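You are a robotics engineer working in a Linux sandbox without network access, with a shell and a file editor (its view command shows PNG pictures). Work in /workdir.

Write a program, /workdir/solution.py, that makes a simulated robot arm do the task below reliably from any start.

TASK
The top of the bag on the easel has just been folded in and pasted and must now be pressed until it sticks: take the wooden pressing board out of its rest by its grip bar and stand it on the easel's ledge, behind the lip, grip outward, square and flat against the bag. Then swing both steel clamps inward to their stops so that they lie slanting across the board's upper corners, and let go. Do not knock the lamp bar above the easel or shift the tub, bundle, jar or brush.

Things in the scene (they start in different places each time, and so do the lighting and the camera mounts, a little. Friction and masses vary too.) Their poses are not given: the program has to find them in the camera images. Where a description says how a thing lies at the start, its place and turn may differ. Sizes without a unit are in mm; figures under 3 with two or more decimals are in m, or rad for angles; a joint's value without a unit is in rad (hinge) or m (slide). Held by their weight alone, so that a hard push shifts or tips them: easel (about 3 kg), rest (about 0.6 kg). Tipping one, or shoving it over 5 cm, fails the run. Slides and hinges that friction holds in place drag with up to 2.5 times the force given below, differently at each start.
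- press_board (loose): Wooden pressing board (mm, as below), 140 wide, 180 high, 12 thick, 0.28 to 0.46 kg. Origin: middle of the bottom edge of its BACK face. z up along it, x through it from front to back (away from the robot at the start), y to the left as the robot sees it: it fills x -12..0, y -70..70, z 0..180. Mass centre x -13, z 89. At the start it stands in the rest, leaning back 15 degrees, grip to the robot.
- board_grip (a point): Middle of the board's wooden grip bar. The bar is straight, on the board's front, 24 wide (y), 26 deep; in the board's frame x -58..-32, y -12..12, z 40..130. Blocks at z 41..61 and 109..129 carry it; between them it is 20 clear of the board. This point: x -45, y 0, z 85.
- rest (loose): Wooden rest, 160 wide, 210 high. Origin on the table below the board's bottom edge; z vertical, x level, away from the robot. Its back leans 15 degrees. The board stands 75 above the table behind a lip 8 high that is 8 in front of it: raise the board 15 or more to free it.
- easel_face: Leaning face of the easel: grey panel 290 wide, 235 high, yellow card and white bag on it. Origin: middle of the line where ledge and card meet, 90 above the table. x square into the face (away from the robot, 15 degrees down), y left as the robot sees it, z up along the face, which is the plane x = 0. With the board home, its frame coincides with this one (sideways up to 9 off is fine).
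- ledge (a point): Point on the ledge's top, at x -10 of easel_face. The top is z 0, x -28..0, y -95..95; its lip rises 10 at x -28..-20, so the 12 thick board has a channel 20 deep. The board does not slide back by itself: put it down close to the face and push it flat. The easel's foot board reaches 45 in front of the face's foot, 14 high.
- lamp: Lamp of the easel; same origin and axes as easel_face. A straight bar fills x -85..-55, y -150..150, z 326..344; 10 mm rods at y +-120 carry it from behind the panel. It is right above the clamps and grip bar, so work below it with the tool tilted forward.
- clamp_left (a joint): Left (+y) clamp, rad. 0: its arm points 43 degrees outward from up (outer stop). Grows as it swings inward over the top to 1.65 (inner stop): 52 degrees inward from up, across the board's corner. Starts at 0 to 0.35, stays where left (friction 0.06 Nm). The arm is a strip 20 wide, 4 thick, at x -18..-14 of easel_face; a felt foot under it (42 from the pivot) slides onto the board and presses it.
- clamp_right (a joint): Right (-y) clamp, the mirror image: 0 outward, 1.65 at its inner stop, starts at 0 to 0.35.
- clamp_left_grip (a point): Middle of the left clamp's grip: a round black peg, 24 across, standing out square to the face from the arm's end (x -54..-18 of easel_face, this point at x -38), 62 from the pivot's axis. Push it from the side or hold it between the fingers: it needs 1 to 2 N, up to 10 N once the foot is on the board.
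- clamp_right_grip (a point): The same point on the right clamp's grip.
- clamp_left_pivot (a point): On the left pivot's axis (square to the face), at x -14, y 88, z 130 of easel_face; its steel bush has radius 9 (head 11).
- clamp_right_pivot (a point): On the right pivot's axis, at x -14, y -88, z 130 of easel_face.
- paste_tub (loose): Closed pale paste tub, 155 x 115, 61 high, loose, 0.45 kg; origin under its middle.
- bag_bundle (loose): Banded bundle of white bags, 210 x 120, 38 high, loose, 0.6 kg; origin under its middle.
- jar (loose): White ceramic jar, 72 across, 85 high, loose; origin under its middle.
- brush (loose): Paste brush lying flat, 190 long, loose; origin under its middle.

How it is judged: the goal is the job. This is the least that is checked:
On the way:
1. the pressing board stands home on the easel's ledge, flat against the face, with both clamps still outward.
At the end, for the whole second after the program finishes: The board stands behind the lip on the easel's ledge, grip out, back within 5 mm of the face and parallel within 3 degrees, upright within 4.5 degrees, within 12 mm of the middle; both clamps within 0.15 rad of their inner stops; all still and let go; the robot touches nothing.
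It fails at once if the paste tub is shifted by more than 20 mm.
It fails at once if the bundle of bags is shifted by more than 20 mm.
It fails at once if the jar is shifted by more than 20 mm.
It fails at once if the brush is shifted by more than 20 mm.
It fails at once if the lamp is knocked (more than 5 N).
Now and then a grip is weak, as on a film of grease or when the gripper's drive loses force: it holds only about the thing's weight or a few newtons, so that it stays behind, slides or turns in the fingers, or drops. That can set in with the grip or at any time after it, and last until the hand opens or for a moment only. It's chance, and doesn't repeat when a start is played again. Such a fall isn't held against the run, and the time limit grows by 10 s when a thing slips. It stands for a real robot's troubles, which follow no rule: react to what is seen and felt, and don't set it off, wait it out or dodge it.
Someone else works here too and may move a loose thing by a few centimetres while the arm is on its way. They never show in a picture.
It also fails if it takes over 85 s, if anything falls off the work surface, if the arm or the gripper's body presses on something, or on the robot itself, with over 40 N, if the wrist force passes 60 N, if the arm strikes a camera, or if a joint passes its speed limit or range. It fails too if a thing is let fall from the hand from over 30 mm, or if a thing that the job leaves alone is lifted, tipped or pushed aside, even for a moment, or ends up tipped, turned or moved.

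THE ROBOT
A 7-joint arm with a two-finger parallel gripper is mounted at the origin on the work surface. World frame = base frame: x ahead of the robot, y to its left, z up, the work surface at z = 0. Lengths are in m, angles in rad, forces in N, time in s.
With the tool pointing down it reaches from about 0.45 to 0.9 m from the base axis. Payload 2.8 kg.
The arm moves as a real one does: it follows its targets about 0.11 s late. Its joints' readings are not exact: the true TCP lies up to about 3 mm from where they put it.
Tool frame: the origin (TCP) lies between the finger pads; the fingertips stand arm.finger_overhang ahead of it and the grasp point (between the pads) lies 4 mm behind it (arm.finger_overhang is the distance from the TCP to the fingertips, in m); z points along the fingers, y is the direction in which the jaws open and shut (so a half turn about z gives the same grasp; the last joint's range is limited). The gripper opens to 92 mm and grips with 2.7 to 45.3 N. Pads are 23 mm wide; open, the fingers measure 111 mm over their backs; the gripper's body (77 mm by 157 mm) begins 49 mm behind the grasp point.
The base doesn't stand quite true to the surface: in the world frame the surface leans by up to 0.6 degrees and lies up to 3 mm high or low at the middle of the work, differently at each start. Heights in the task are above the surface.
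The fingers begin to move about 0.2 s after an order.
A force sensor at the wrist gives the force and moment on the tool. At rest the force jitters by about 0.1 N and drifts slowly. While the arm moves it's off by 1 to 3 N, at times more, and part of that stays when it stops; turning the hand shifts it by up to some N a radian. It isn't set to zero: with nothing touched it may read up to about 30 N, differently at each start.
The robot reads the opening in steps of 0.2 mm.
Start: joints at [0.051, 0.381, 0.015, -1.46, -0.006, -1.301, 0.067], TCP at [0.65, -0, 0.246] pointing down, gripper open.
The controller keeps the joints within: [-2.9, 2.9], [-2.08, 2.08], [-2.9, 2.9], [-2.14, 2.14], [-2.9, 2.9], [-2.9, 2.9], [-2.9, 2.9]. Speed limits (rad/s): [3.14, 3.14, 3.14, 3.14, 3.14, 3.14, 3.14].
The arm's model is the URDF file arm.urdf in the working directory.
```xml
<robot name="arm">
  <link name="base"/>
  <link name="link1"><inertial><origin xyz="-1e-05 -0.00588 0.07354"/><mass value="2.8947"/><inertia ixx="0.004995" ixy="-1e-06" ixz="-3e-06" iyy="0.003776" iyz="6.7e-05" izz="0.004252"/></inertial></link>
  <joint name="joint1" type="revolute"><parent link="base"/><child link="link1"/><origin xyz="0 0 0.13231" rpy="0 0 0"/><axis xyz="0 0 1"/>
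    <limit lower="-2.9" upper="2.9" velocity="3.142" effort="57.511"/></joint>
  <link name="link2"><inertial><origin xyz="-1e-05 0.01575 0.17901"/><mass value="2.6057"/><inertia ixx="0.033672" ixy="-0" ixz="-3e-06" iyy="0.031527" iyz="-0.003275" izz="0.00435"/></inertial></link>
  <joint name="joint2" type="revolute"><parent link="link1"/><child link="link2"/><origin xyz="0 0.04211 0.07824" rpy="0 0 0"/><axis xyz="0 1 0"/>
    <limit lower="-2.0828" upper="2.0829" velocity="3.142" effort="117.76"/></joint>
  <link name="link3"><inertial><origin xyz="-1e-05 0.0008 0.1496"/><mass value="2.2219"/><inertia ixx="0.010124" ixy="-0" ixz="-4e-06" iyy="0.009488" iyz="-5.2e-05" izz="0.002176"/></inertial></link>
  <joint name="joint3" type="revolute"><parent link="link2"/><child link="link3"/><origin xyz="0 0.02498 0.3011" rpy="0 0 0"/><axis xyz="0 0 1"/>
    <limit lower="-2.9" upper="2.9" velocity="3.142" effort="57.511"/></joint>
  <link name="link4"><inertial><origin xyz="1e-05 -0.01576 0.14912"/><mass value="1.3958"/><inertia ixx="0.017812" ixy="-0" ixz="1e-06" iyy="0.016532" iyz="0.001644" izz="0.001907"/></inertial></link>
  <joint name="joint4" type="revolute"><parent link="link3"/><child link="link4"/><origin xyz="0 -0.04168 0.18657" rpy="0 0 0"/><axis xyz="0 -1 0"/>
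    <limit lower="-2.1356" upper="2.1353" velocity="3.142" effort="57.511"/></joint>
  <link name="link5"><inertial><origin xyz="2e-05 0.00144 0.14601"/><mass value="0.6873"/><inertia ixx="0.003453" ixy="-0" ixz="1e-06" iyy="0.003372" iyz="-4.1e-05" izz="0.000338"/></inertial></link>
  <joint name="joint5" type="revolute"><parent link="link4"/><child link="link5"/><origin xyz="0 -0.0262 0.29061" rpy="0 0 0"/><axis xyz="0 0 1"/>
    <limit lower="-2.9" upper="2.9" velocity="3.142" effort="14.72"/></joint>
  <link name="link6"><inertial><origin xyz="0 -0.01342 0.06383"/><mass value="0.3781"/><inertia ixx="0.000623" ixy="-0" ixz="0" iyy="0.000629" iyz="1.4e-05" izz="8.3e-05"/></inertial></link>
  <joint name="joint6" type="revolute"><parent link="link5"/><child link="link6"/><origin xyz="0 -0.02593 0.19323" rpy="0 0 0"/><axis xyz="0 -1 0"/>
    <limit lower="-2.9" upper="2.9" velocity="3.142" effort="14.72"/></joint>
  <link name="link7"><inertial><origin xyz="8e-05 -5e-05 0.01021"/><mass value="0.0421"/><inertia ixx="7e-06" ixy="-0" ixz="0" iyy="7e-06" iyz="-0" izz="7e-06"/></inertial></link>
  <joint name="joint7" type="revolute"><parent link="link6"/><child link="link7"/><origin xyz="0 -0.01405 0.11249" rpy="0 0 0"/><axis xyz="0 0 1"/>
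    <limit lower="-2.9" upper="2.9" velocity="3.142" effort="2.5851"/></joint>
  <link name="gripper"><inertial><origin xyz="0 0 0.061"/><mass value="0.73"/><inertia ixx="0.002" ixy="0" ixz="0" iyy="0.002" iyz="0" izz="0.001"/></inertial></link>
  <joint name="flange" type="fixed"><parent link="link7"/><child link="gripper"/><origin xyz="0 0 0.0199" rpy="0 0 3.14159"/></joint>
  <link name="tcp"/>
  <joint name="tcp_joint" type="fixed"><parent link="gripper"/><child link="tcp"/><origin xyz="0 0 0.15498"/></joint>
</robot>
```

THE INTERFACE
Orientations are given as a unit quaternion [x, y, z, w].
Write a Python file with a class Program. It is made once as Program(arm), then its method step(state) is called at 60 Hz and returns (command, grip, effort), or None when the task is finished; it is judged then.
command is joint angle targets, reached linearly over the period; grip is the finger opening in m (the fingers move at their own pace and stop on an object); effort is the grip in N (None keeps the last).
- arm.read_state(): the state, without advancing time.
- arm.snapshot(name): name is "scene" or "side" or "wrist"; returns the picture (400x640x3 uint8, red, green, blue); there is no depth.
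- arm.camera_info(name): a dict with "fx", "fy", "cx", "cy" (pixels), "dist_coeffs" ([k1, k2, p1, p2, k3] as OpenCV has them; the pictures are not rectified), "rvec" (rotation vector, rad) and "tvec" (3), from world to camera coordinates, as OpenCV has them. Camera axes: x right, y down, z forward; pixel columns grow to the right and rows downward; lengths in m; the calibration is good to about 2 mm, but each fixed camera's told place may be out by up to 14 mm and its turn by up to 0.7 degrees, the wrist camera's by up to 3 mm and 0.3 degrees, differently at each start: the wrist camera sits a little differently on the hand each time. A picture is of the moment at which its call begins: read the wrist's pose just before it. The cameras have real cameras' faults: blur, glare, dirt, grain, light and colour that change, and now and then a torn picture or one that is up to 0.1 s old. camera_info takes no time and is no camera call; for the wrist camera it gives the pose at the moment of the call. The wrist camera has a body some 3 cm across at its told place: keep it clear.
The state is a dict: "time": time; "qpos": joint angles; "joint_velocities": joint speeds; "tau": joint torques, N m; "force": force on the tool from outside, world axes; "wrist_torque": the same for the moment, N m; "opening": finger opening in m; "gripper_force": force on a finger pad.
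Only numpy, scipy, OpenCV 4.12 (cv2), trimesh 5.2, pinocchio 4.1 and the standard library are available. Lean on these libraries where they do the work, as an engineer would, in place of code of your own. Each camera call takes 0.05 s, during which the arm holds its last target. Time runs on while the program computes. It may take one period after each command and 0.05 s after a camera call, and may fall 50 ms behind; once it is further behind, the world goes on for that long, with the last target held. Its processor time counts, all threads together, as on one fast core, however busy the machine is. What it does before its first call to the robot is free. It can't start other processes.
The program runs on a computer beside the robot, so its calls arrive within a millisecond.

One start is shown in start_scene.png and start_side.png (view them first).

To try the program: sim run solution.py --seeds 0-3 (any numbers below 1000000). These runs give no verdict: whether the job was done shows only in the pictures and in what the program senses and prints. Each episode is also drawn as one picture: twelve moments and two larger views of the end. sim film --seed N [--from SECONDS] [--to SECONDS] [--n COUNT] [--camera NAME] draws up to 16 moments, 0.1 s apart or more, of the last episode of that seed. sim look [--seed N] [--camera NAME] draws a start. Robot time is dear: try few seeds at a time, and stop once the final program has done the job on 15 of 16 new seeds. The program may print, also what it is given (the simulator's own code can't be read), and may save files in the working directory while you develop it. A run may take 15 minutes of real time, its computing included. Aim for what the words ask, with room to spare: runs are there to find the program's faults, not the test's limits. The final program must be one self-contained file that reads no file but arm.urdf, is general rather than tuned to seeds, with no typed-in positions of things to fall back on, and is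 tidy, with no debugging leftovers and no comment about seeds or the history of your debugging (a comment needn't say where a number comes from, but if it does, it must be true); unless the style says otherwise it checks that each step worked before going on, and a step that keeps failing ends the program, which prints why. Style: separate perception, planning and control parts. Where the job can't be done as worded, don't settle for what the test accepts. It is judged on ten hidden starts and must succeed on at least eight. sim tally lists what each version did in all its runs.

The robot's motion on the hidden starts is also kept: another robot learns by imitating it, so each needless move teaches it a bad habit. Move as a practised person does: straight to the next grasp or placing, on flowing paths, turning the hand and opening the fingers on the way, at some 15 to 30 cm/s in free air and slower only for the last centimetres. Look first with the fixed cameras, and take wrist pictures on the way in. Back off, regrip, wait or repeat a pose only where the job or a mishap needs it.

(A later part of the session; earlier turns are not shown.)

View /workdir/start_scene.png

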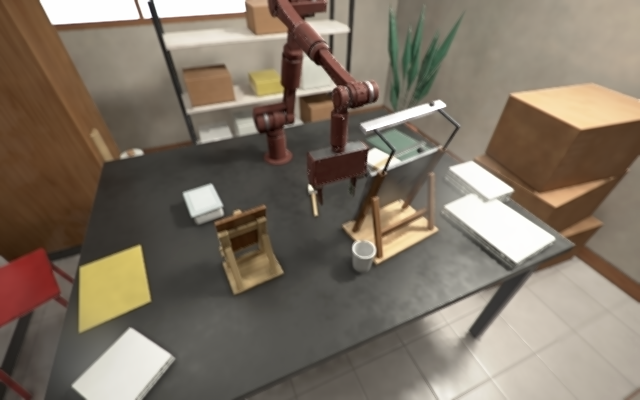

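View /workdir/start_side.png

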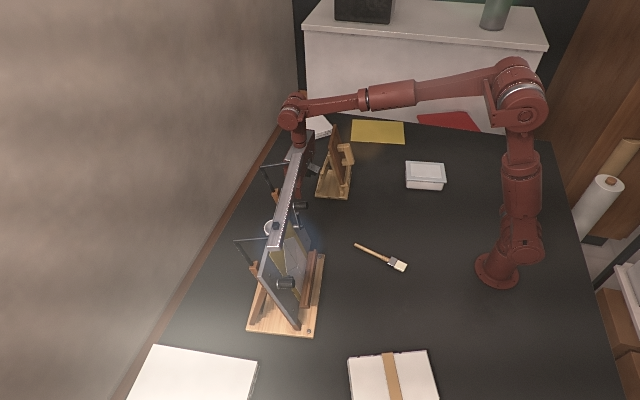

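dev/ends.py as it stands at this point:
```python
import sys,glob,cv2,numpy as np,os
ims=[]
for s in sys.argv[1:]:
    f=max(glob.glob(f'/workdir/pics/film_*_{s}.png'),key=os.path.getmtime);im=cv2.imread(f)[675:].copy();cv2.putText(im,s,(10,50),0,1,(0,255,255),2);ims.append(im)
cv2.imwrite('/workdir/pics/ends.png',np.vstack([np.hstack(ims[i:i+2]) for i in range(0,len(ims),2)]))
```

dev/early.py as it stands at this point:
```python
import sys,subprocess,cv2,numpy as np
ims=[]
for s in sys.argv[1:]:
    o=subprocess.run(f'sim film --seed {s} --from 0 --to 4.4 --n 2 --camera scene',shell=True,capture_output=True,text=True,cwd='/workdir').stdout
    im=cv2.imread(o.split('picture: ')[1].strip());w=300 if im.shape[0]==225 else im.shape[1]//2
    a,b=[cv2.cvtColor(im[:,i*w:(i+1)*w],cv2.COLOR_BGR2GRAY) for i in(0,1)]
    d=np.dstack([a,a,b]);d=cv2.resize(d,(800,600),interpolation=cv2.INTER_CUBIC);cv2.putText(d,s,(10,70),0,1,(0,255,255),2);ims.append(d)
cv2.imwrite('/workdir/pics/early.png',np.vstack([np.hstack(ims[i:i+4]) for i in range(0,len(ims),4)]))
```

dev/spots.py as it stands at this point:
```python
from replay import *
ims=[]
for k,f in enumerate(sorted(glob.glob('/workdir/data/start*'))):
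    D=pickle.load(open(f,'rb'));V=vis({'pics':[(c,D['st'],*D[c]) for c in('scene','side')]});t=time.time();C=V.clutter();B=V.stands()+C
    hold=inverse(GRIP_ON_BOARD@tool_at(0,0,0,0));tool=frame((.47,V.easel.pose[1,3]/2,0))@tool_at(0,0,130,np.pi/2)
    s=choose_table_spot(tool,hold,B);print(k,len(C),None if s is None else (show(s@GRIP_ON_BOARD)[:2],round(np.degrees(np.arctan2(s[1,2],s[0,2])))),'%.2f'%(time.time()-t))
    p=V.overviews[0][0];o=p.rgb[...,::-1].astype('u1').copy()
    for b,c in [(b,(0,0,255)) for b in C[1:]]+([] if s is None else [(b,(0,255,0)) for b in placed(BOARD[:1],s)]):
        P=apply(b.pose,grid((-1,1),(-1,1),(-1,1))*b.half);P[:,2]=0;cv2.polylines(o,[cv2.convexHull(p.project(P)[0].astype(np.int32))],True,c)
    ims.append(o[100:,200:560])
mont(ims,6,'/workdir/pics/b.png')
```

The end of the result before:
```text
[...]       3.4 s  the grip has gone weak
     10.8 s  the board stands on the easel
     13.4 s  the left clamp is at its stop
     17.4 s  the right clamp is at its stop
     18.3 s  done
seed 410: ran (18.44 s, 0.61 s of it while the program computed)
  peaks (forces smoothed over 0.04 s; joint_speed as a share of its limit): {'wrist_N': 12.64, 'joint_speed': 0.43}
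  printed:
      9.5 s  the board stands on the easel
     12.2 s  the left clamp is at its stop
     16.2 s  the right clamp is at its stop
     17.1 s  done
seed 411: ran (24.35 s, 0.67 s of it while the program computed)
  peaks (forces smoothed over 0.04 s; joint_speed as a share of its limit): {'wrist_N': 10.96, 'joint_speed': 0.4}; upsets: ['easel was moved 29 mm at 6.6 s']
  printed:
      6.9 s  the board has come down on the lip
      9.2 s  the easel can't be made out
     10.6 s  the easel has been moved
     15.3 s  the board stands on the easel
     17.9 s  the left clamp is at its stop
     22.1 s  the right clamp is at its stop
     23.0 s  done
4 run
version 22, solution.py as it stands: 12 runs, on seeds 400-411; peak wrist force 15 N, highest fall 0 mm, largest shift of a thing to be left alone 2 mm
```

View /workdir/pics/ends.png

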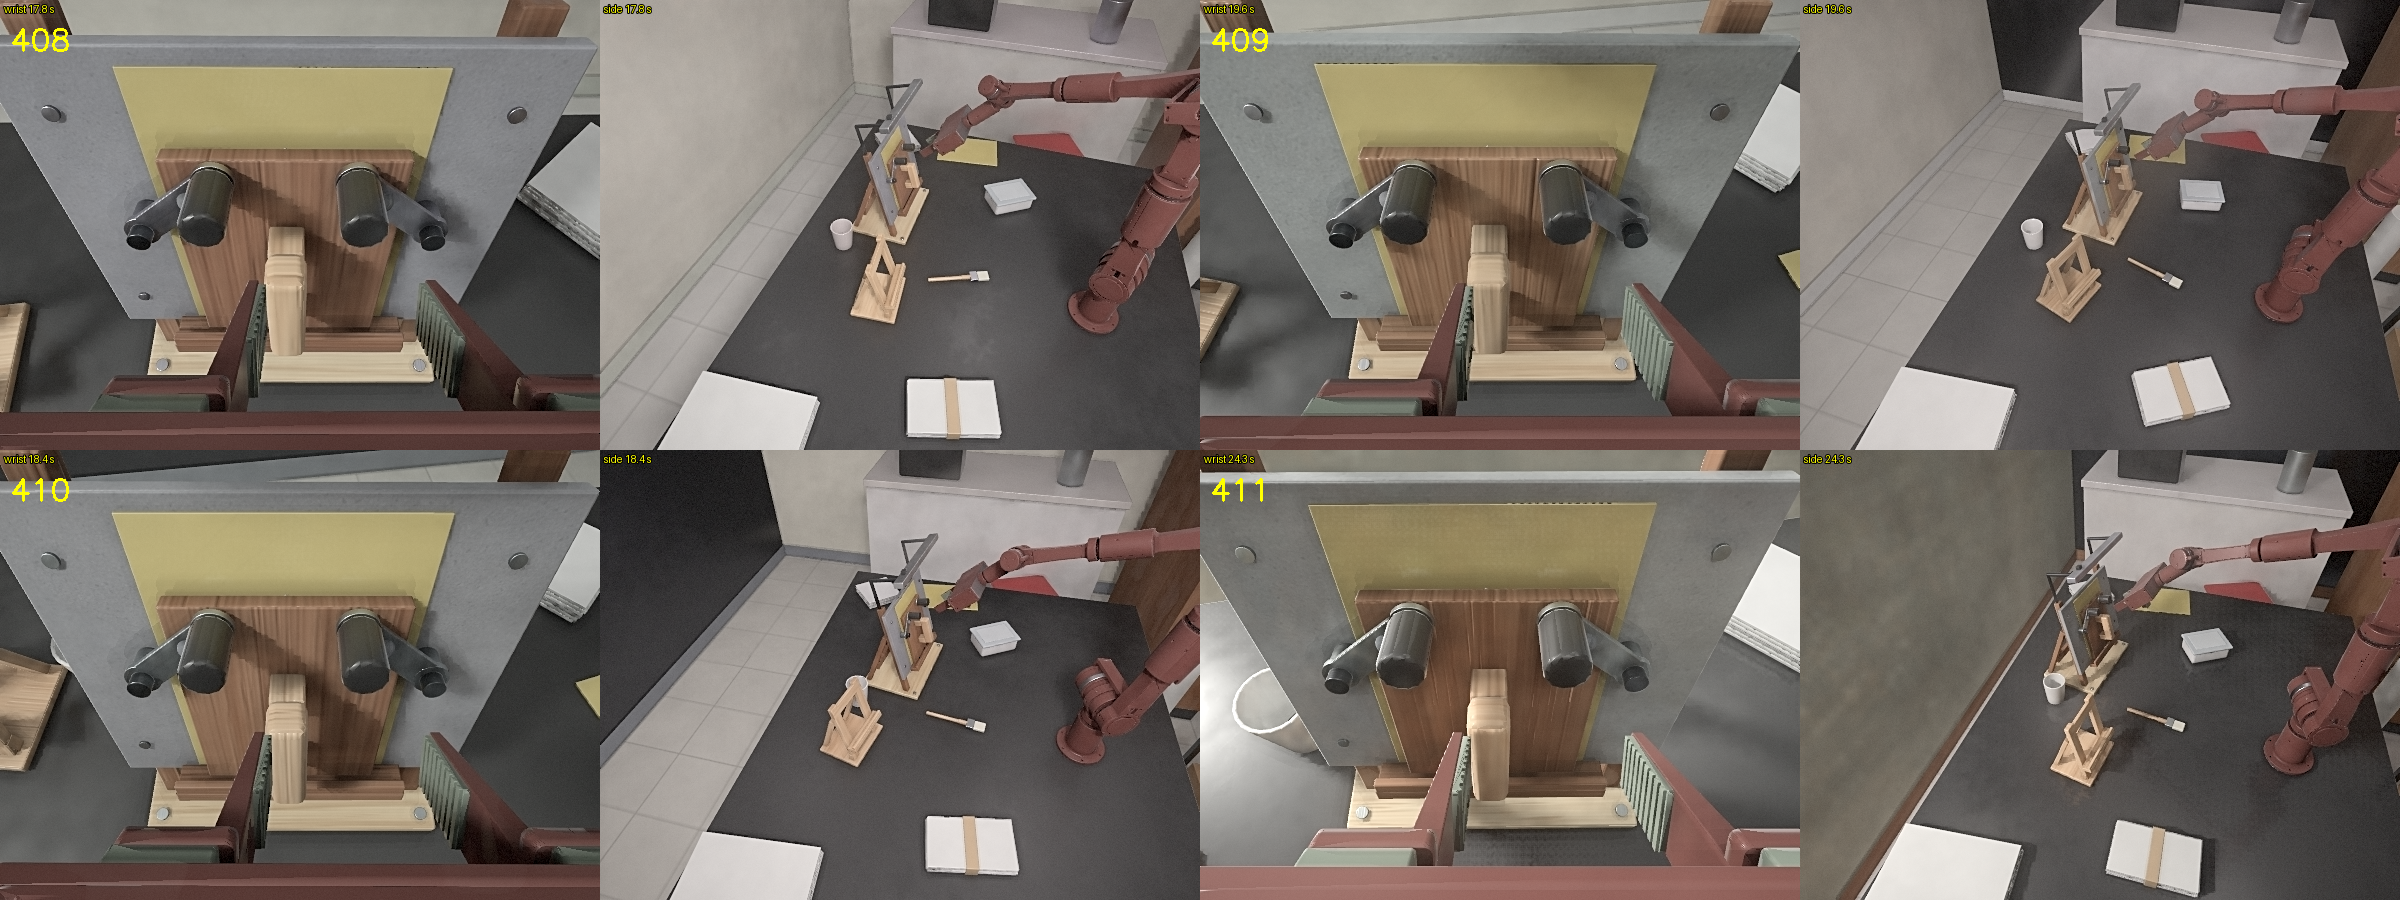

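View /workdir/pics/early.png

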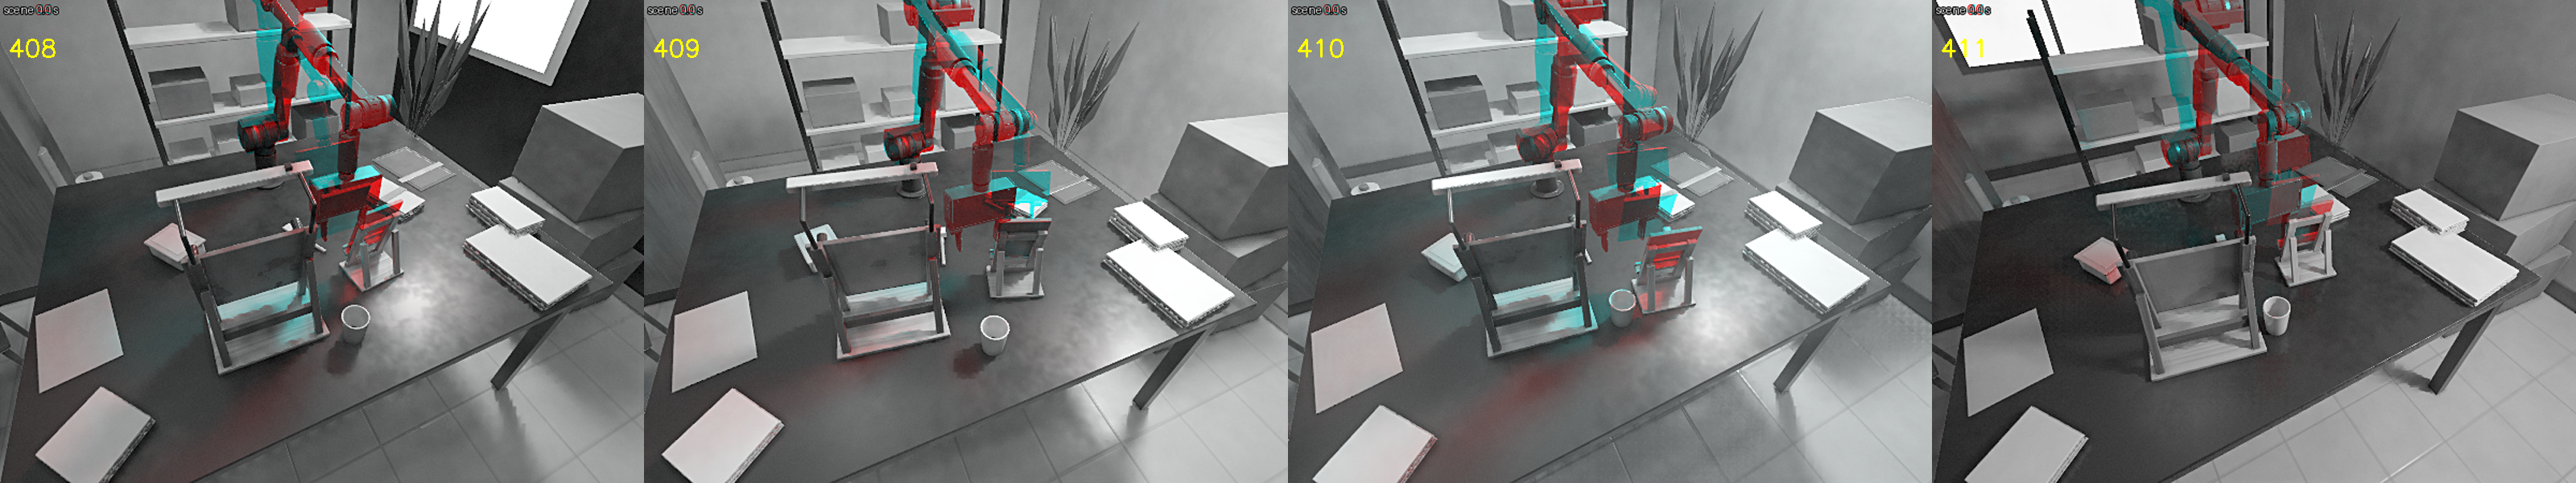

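```bash
cd /workdir && cat > dev/when.py <<'E'
import sys,subprocess,cv2,numpy as np
rows=[]
for s,T,(cx,cy) in (('408',17,(355,325)),('409',19,(995-644,335)),('410',18,(1622-1288,308)),('411',24,(2277-1932,315))):
    o=subprocess.run(f'sim film --seed {s} --from 0 --to {T} --n 16 --camera scene',shell=True,capture_output=True,text=True,cwd='/workdir').stdout
    im=cv2.imread(o.split('picture: ')[1].strip(),0).astype(np.float32);F=[im[225*(k//4):225*(k//4+1),300*(k%4):300*(k%4+1)] for k in range(16)]
    x,y=int(cx*300/644),int(cy*225/483)
    def sh(x0,x1,y0,y1):
        out=[]
        for f in F:
            W=np.eye(2,3,dtype=np.float32);W[:,2]=x0,y0
            try:W=cv2.findTransformECC(F[0][y0:y1,x0:x1],f,W,cv2.MOTION_TRANSLATION,(3,50,1e-4),None,1)[1];out.append(np.hypot(W[0,2]-x0,W[1,2]-y0))
            except cv2.error:out.append(-1)
        return np.round(out,2)
    print(s,'t',np.linspace(0,T,16).round(1).tolist());print('  jar px',sh(x-5,x+9,y-9,y+10).tolist());print('  easel px',sh(x-65,x-20,y,y+28).tolist())
E
timeout 300 python3 dev/when.py
```

```text
408 t [0.0, 1.1, 2.3, 3.4, 4.5, 5.7, 6.8, 7.9, 9.1, 10.2, 11.3, 12.5, 13.6, 14.7, 15.9, 17.0]
  jar px [0.0, 0.009999999776482582, 0.0, 0.0, 0.03999999910593033, 0.03999999910593033, 0.05999999865889549, 0.05000000074505806, 0.03999999910593033, 0.03999999910593033, 0.05000000074505806, 0.07000000029802322, 0.03999999910593033, 0.05999999865889549, 0.03999999910593033, 0.05999999865889549]
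  easel px [0.0, 0.0, 0.029999999329447746, 0.029999999329447746, 0.029999999329447746, 4.630000114440918, 4.630000114440918, 4.619999885559082, 4.630000114440918, 4.599999904632568, 4.630000114440918, 4.599999904632568, 4.610000133514404, 4.619999885559082, 4.619999885559082, 4.610000133514404]
409 t [0.0, 1.3, 2.5, 3.8, 5.1, 6.3, 7.6, 8.9, 10.1, 11.4, 12.7, 13.9, 15.2, 16.5, 17.7, 19.0]
  jar px [0.0, 0.029999999329447746, 0.07999999821186066, 0.07999999821186066, 0.07000000029802322, 0.07999999821186066, 0.09000000357627869, 0.09000000357627869, 0.09000000357627869, 0.09000000357627869, 0.09000000357627869, 0.09000000357627869, 0.09000000357627869, 0.09000000357627869, 0.09000000357627869, 0.09000000357627869]
  easel px [0.0, 0.05000000074505806, 0.10999999940395355, 0.10999999940395355, 0.10999999940395355, 0.10000000149011612, 0.10999999940395355, 0.11999999731779099, 0.11999999731779099, 0.11999999731779099, 0.10999999940395355, 0.11999999731779099, 0.11999999731779099, 0.11999999731779099, 0.11999999731779099, 0.11999999731779099]
410 t [0.0, 1.2, 2.4, 3.6, 4.8, 6.0, 7.2, 8.4, 9.6, 10.8, 12.0, 13.2, 14.4, 15.6, 16.8, 18.0]
  jar px [0.0, 0.009999999776482582, 0.029999999329447746, 0.019999999552965164, 0.10000000149011612, 0.11999999731779099, 0.15000000596046448, 0.1599999964237213, 0.10999999940395355, 0.15000000596046448, 0.12999999523162842, 0.14000000059604645, 0.12999999523162842, 0.12999999523162842, 0.11999999731779099, 0.11999999731779099]
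  easel px [0.0, 0.029999999329447746, 0.15000000596046448, 0.12999999523162842, 0.11999999731779099, 0.029999999329447746, 0.019999999552965164, 0.019999999552965164, 0.019999999552965164, 0.009999999776482582, 0.019999999552965164, 0.029999999329447746, 0.03999999910593033, 0.03999999910593033, 0.009999999776482582, 0.009999999776482582]
411 t [0.0, 1.6, 3.2, 4.8, 6.4, 8.0, 9.6, 11.2, 12.8, 14.4, 16.0, 17.6, 19.2, 20.8, 22.4, 24.0]
  jar px [0.0, 0.0, 0.0, 0.009999999776482582, 0.03999999910593033, 0.07999999821186066, 0.03999999910593033, 0.029999999329447746, 0.029999999329447746, 0.05999999865889549, 0.14000000059604645, 0.07000000029802322, 0.03999999910593033, 0.03999999910593033, 0.029999999329447746, 0.03999999910593033]
  easel px [0.0, 0.0, 0.0, 0.009999999776482582, 0.0, 5.960000038146973, 5.949999809265137, 5.949999809265137, 5.949999809265137, 5.960000038146973, 5.949999809265137, 5.940000057220459, 5.980000019073486, 5.960000038146973, 5.960000038146973, 5.96999979019165]
```

```bash
cd /workdir && cat > dev/when2.py <<'E'
import subprocess,cv2,numpy as np
ims=[]
for s,T in (('408',17.5),('409',19.4),('410',18.2),('411',24.1)):
    o=subprocess.run(f'sim film --seed {s} --from 0 --to {T} --n 2 --camera side',shell=True,capture_output=True,text=True,cwd='/workdir').stdout
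    im=cv2.imread(o.split('picture: ')[1].strip(),0);w=im.shape[1]//2;a,b=im[:,:w].astype(int),im[:,w:].astype(int);h=a.shape[0]
    d=np.clip(128+2*(b-a),0,255).astype('u1')[int(.3*h):,int(.3*w):int(.8*w)];d=cv2.resize(d,(700,735),interpolation=cv2.INTER_CUBIC);cv2.putText(d,s,(10,40),0,1,255,2);ims.append(d)
cv2.imwrite('/workdir/pics/b.png',np.hstack(ims))
E
timeout 300 python3 dev/when2.py
```

View /workdir/pics/b.png

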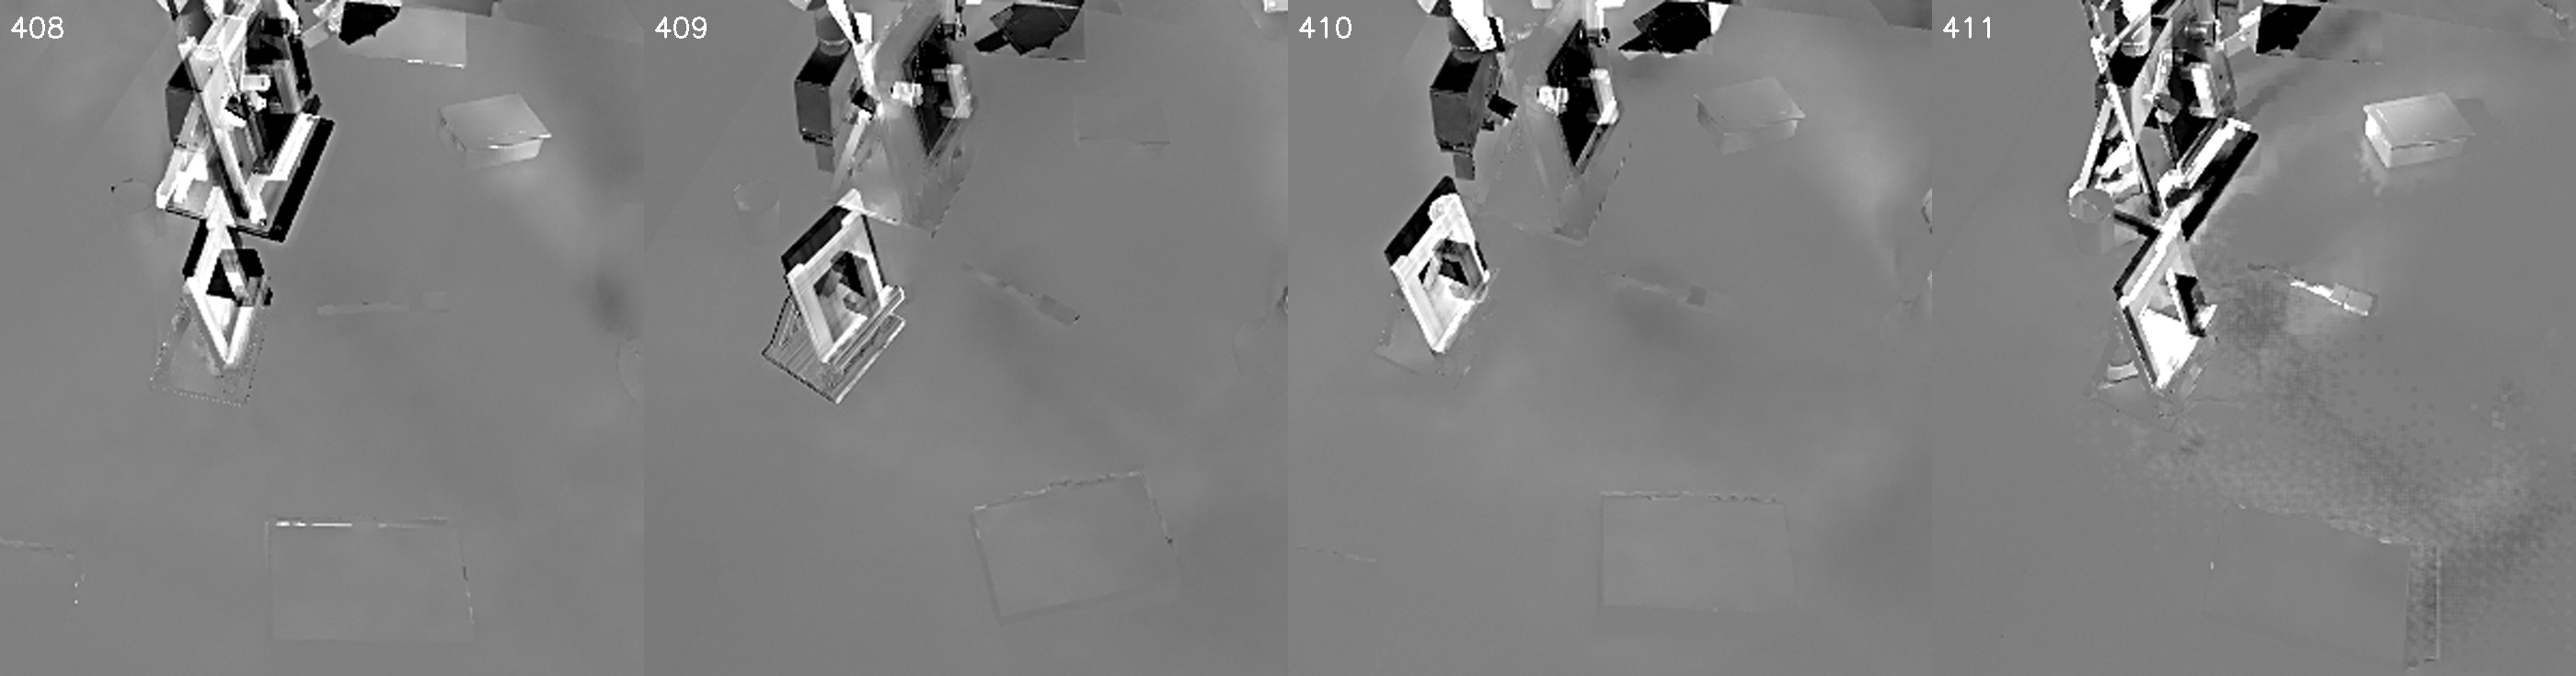

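```bash
cd /workdir && md5sum solution.py && timeout 3000 sim run solution.py --seeds 412-415 2>&1 | tail -60
```

```text
e231b00c4675507fcd5c7b104b11a90e  solution.py
seed 412: ran (18.37 s, 0.63 s of it while the program computed)
  peaks (forces smoothed over 0.04 s; joint_speed as a share of its limit): {'wrist_N': 11.92, 'joint_speed': 0.48}
  printed:
      9.6 s  the board stands on the easel
     12.2 s  the left clamp is at its stop
     16.1 s  the right clamp is at its stop
     17.0 s  done
seed 413: ran (20.23 s, 0.65 s of it while the program computed)
  peaks (forces smoothed over 0.04 s; joint_speed as a share of its limit): {'wrist_N': 12.71, 'joint_speed': 0.32}; upsets: ['easel was moved 29 mm at 6.0 s']
  printed:
      6.2 s  the hand has met something
     11.3 s  the board stands on the easel
     14.0 s  the left clamp is at its stop
     18.0 s  the right clamp is at its stop
     18.9 s  done
seed 414: ran (17.7 s, 0.55 s of it while the program computed)
  peaks (forces smoothed over 0.04 s; joint_speed as a share of its limit): {'wrist_N': 8.92, 'joint_speed': 0.43}
  printed:
      8.9 s  the board stands on the easel
     11.4 s  the left clamp is at its stop
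     15.5 s  the right clamp is at its stop
     16.4 s  done
seed 415: ran (19.73 s, 0.67 s of it while the program computed)
  peaks (forces smoothed over 0.04 s; joint_speed as a share of its limit): {'wrist_N': 9.93, 'joint_speed': 0.39}
  printed:
      3.7 s  the grip has gone weak
     10.9 s  the board stands on the easel
     13.6 s  the left clamp is at its stop
     17.5 s  the right clamp is at its stop
     18.4 s  done
seed 412 drawn, picture: /workdir/pics/film_81_412.png
seed 413 drawn, picture: /workdir/pics/film_81_413.png
seed 414 drawn, picture: /workdir/pics/film_81_414.png
seed 415 drawn, picture: /workdir/pics/film_81_415.png
4 run
```

```bash
cd /workdir && timeout 200 python3 dev/ends.py 412 413 414 415; timeout 200 python3 dev/early.py 412 413 414 415; sim tally | tail -30
```

View /workdir/pics/ends.png

View /workdir/pics/early.png

```text
versions 1-10: 32 runs
version 11, dev/faulty.py: 1 runs, on seeds 8; peak wrist force 8 N, highest fall 1 mm, largest shift of a thing to be left alone 0 mm
version 12, dev/faulty.py: 1 runs, on seeds 8; peak wrist force 13 N, highest fall 128 mm, largest shift of a thing to be left alone 145 mm
version 13, solution.py: 4 runs, on seeds 100-103; peak wrist force 12 N, highest fall 0 mm, largest shift of a thing to be left alone 0 mm
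version 14, dev/logged.py: 1 runs, on seeds 102; peak wrist force 11 N, highest fall 0 mm, largest shift of a thing to be left alone 0 mm
version 15, dev/faulty.py: 1 runs, on seeds 101; peak wrist force 11 N, highest fall 0 mm, largest shift of a thing to be left alone 0 mm
version 16, dev/faulty.py: 1 runs, on seeds 100; peak wrist force 10 N, highest fall 0 mm, largest shift of a thing to be left alone 0 mm
version 17, solution.py: 16 runs, on seeds 200-215; peak wrist force 14 N, highest fall 0 mm, largest shift of a thing to be left alone 7 mm
version 18, dev/logged.py: 1 runs, on seeds 207; peak wrist force 12 N, highest fall 0 mm, largest shift of a thing to be left alone 7 mm
version 19, dev/logged.py: 2 runs, on seeds 207,302; peak wrist force 17 N, highest fall 0 mm, largest shift of a thing to be left alone 0 mm
version 20, solution.py: 4 runs, on seeds 300-303; peak wrist force 17 N, highest fall 0 mm, largest shift of a thing to be left alone 0 mm
version 21, dev/logged.py: 1 runs, on seeds 302; peak wrist force 12 N, highest fall 0 mm, largest shift of a thing to be left alone 0 mm
version 22, solution.py as it stands: 16 runs, on seeds 400-415; peak wrist force 15 N, highest fall 0 mm, largest shift of a thing to be left alone 2 mm
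```

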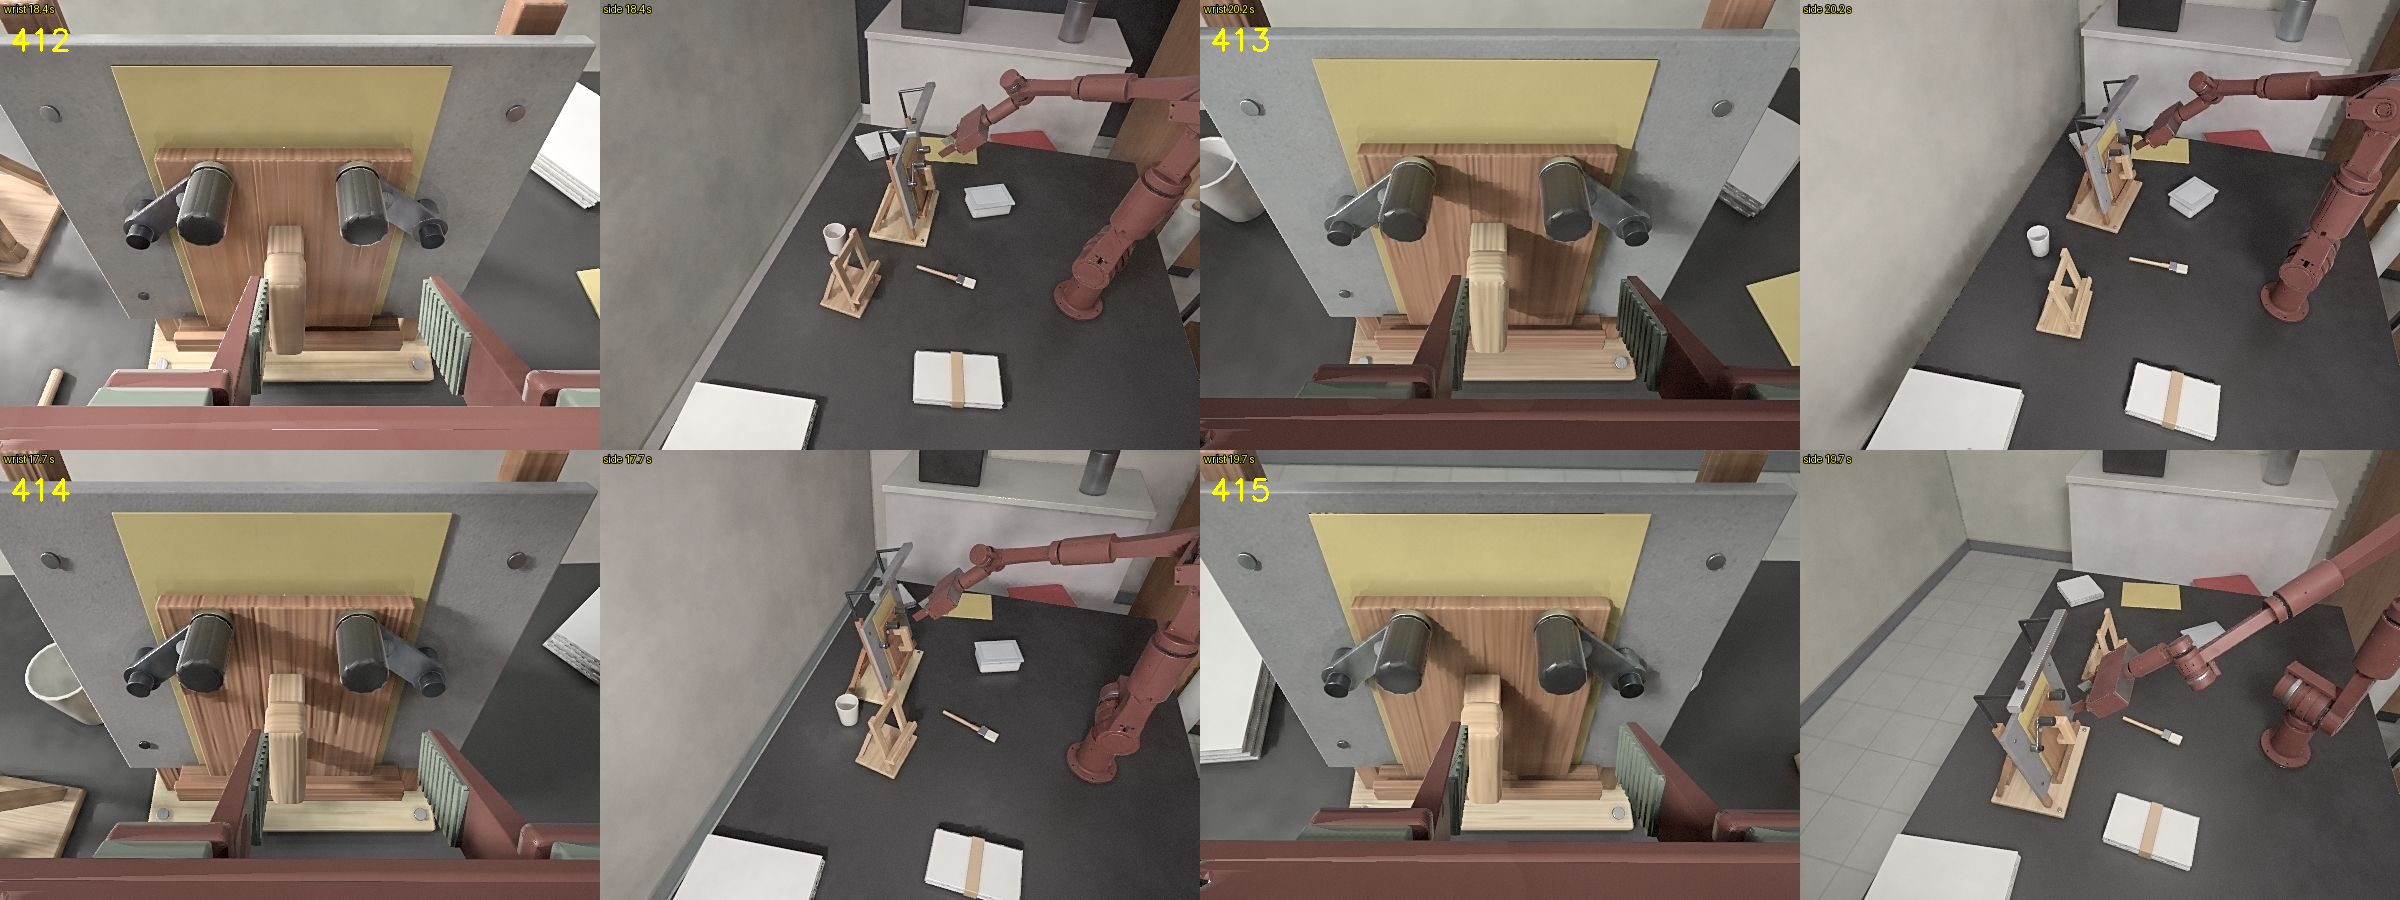

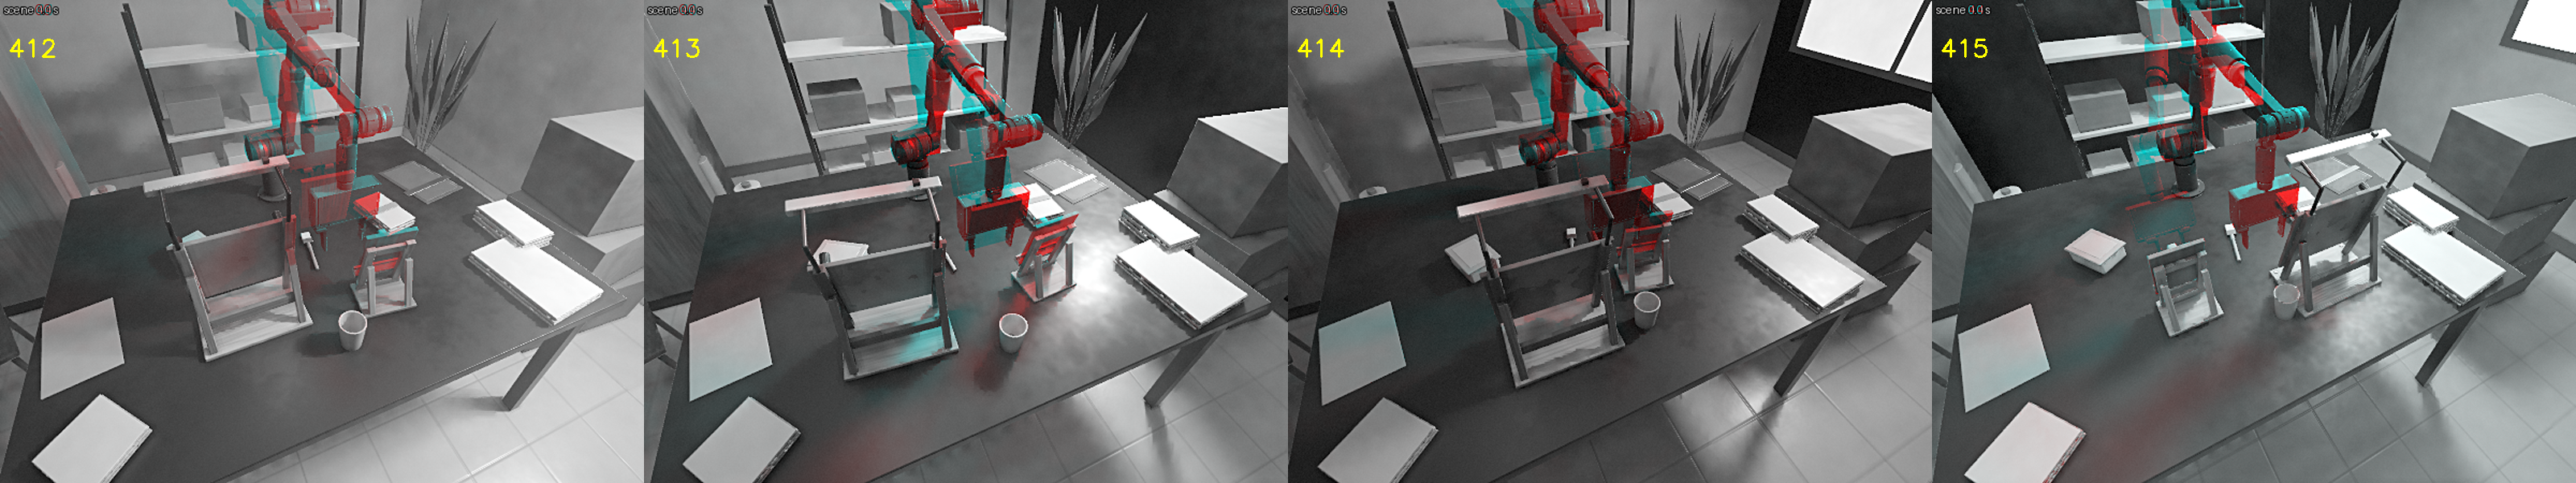

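```bash
cd /workdir && timeout 200 sim film --seed 413 --from 5.7 --to 6.8 --n 12 --camera side; timeout 200 sim film --seed 413 --from 5.7 --to 6.8 --n 12 --camera wrist; ls -t pics | head -4
```

```text
picture: /workdir/pics/part_40_413.png
picture: /workdir/pics/part_41_413.png
part_41_413.png
part_40_413.png
early.png
part_39_415.png
```

View /workdir/pics/part_40_413.png

View /workdir/pics/part_41_413.png

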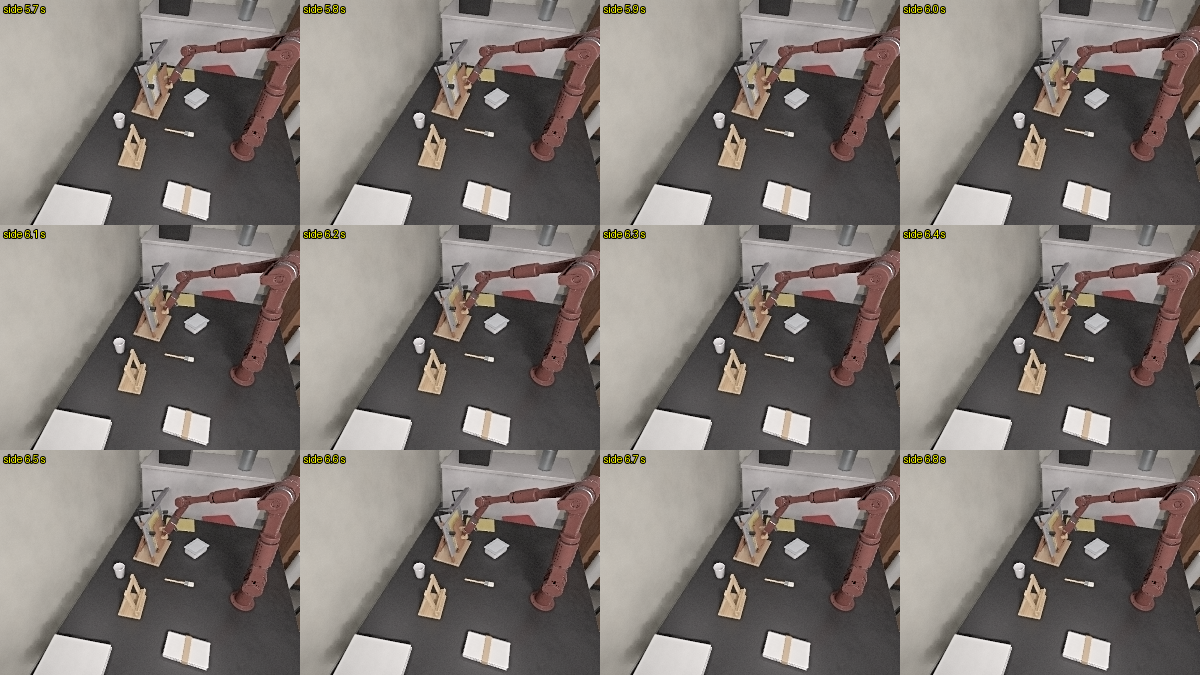

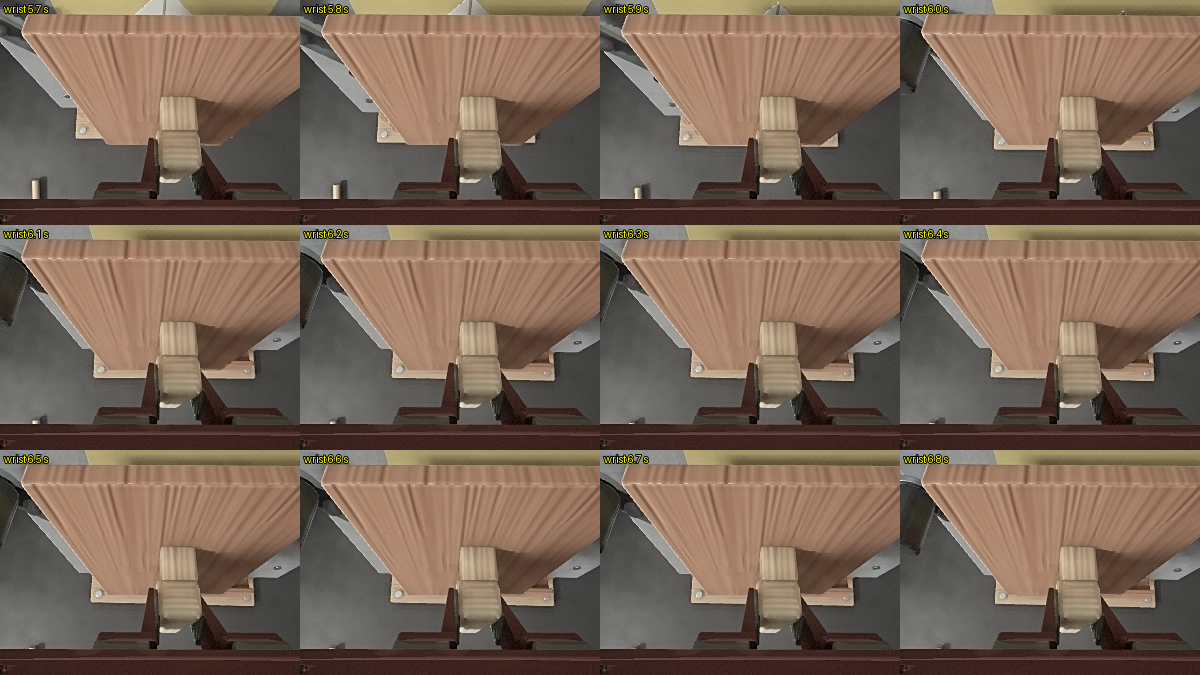

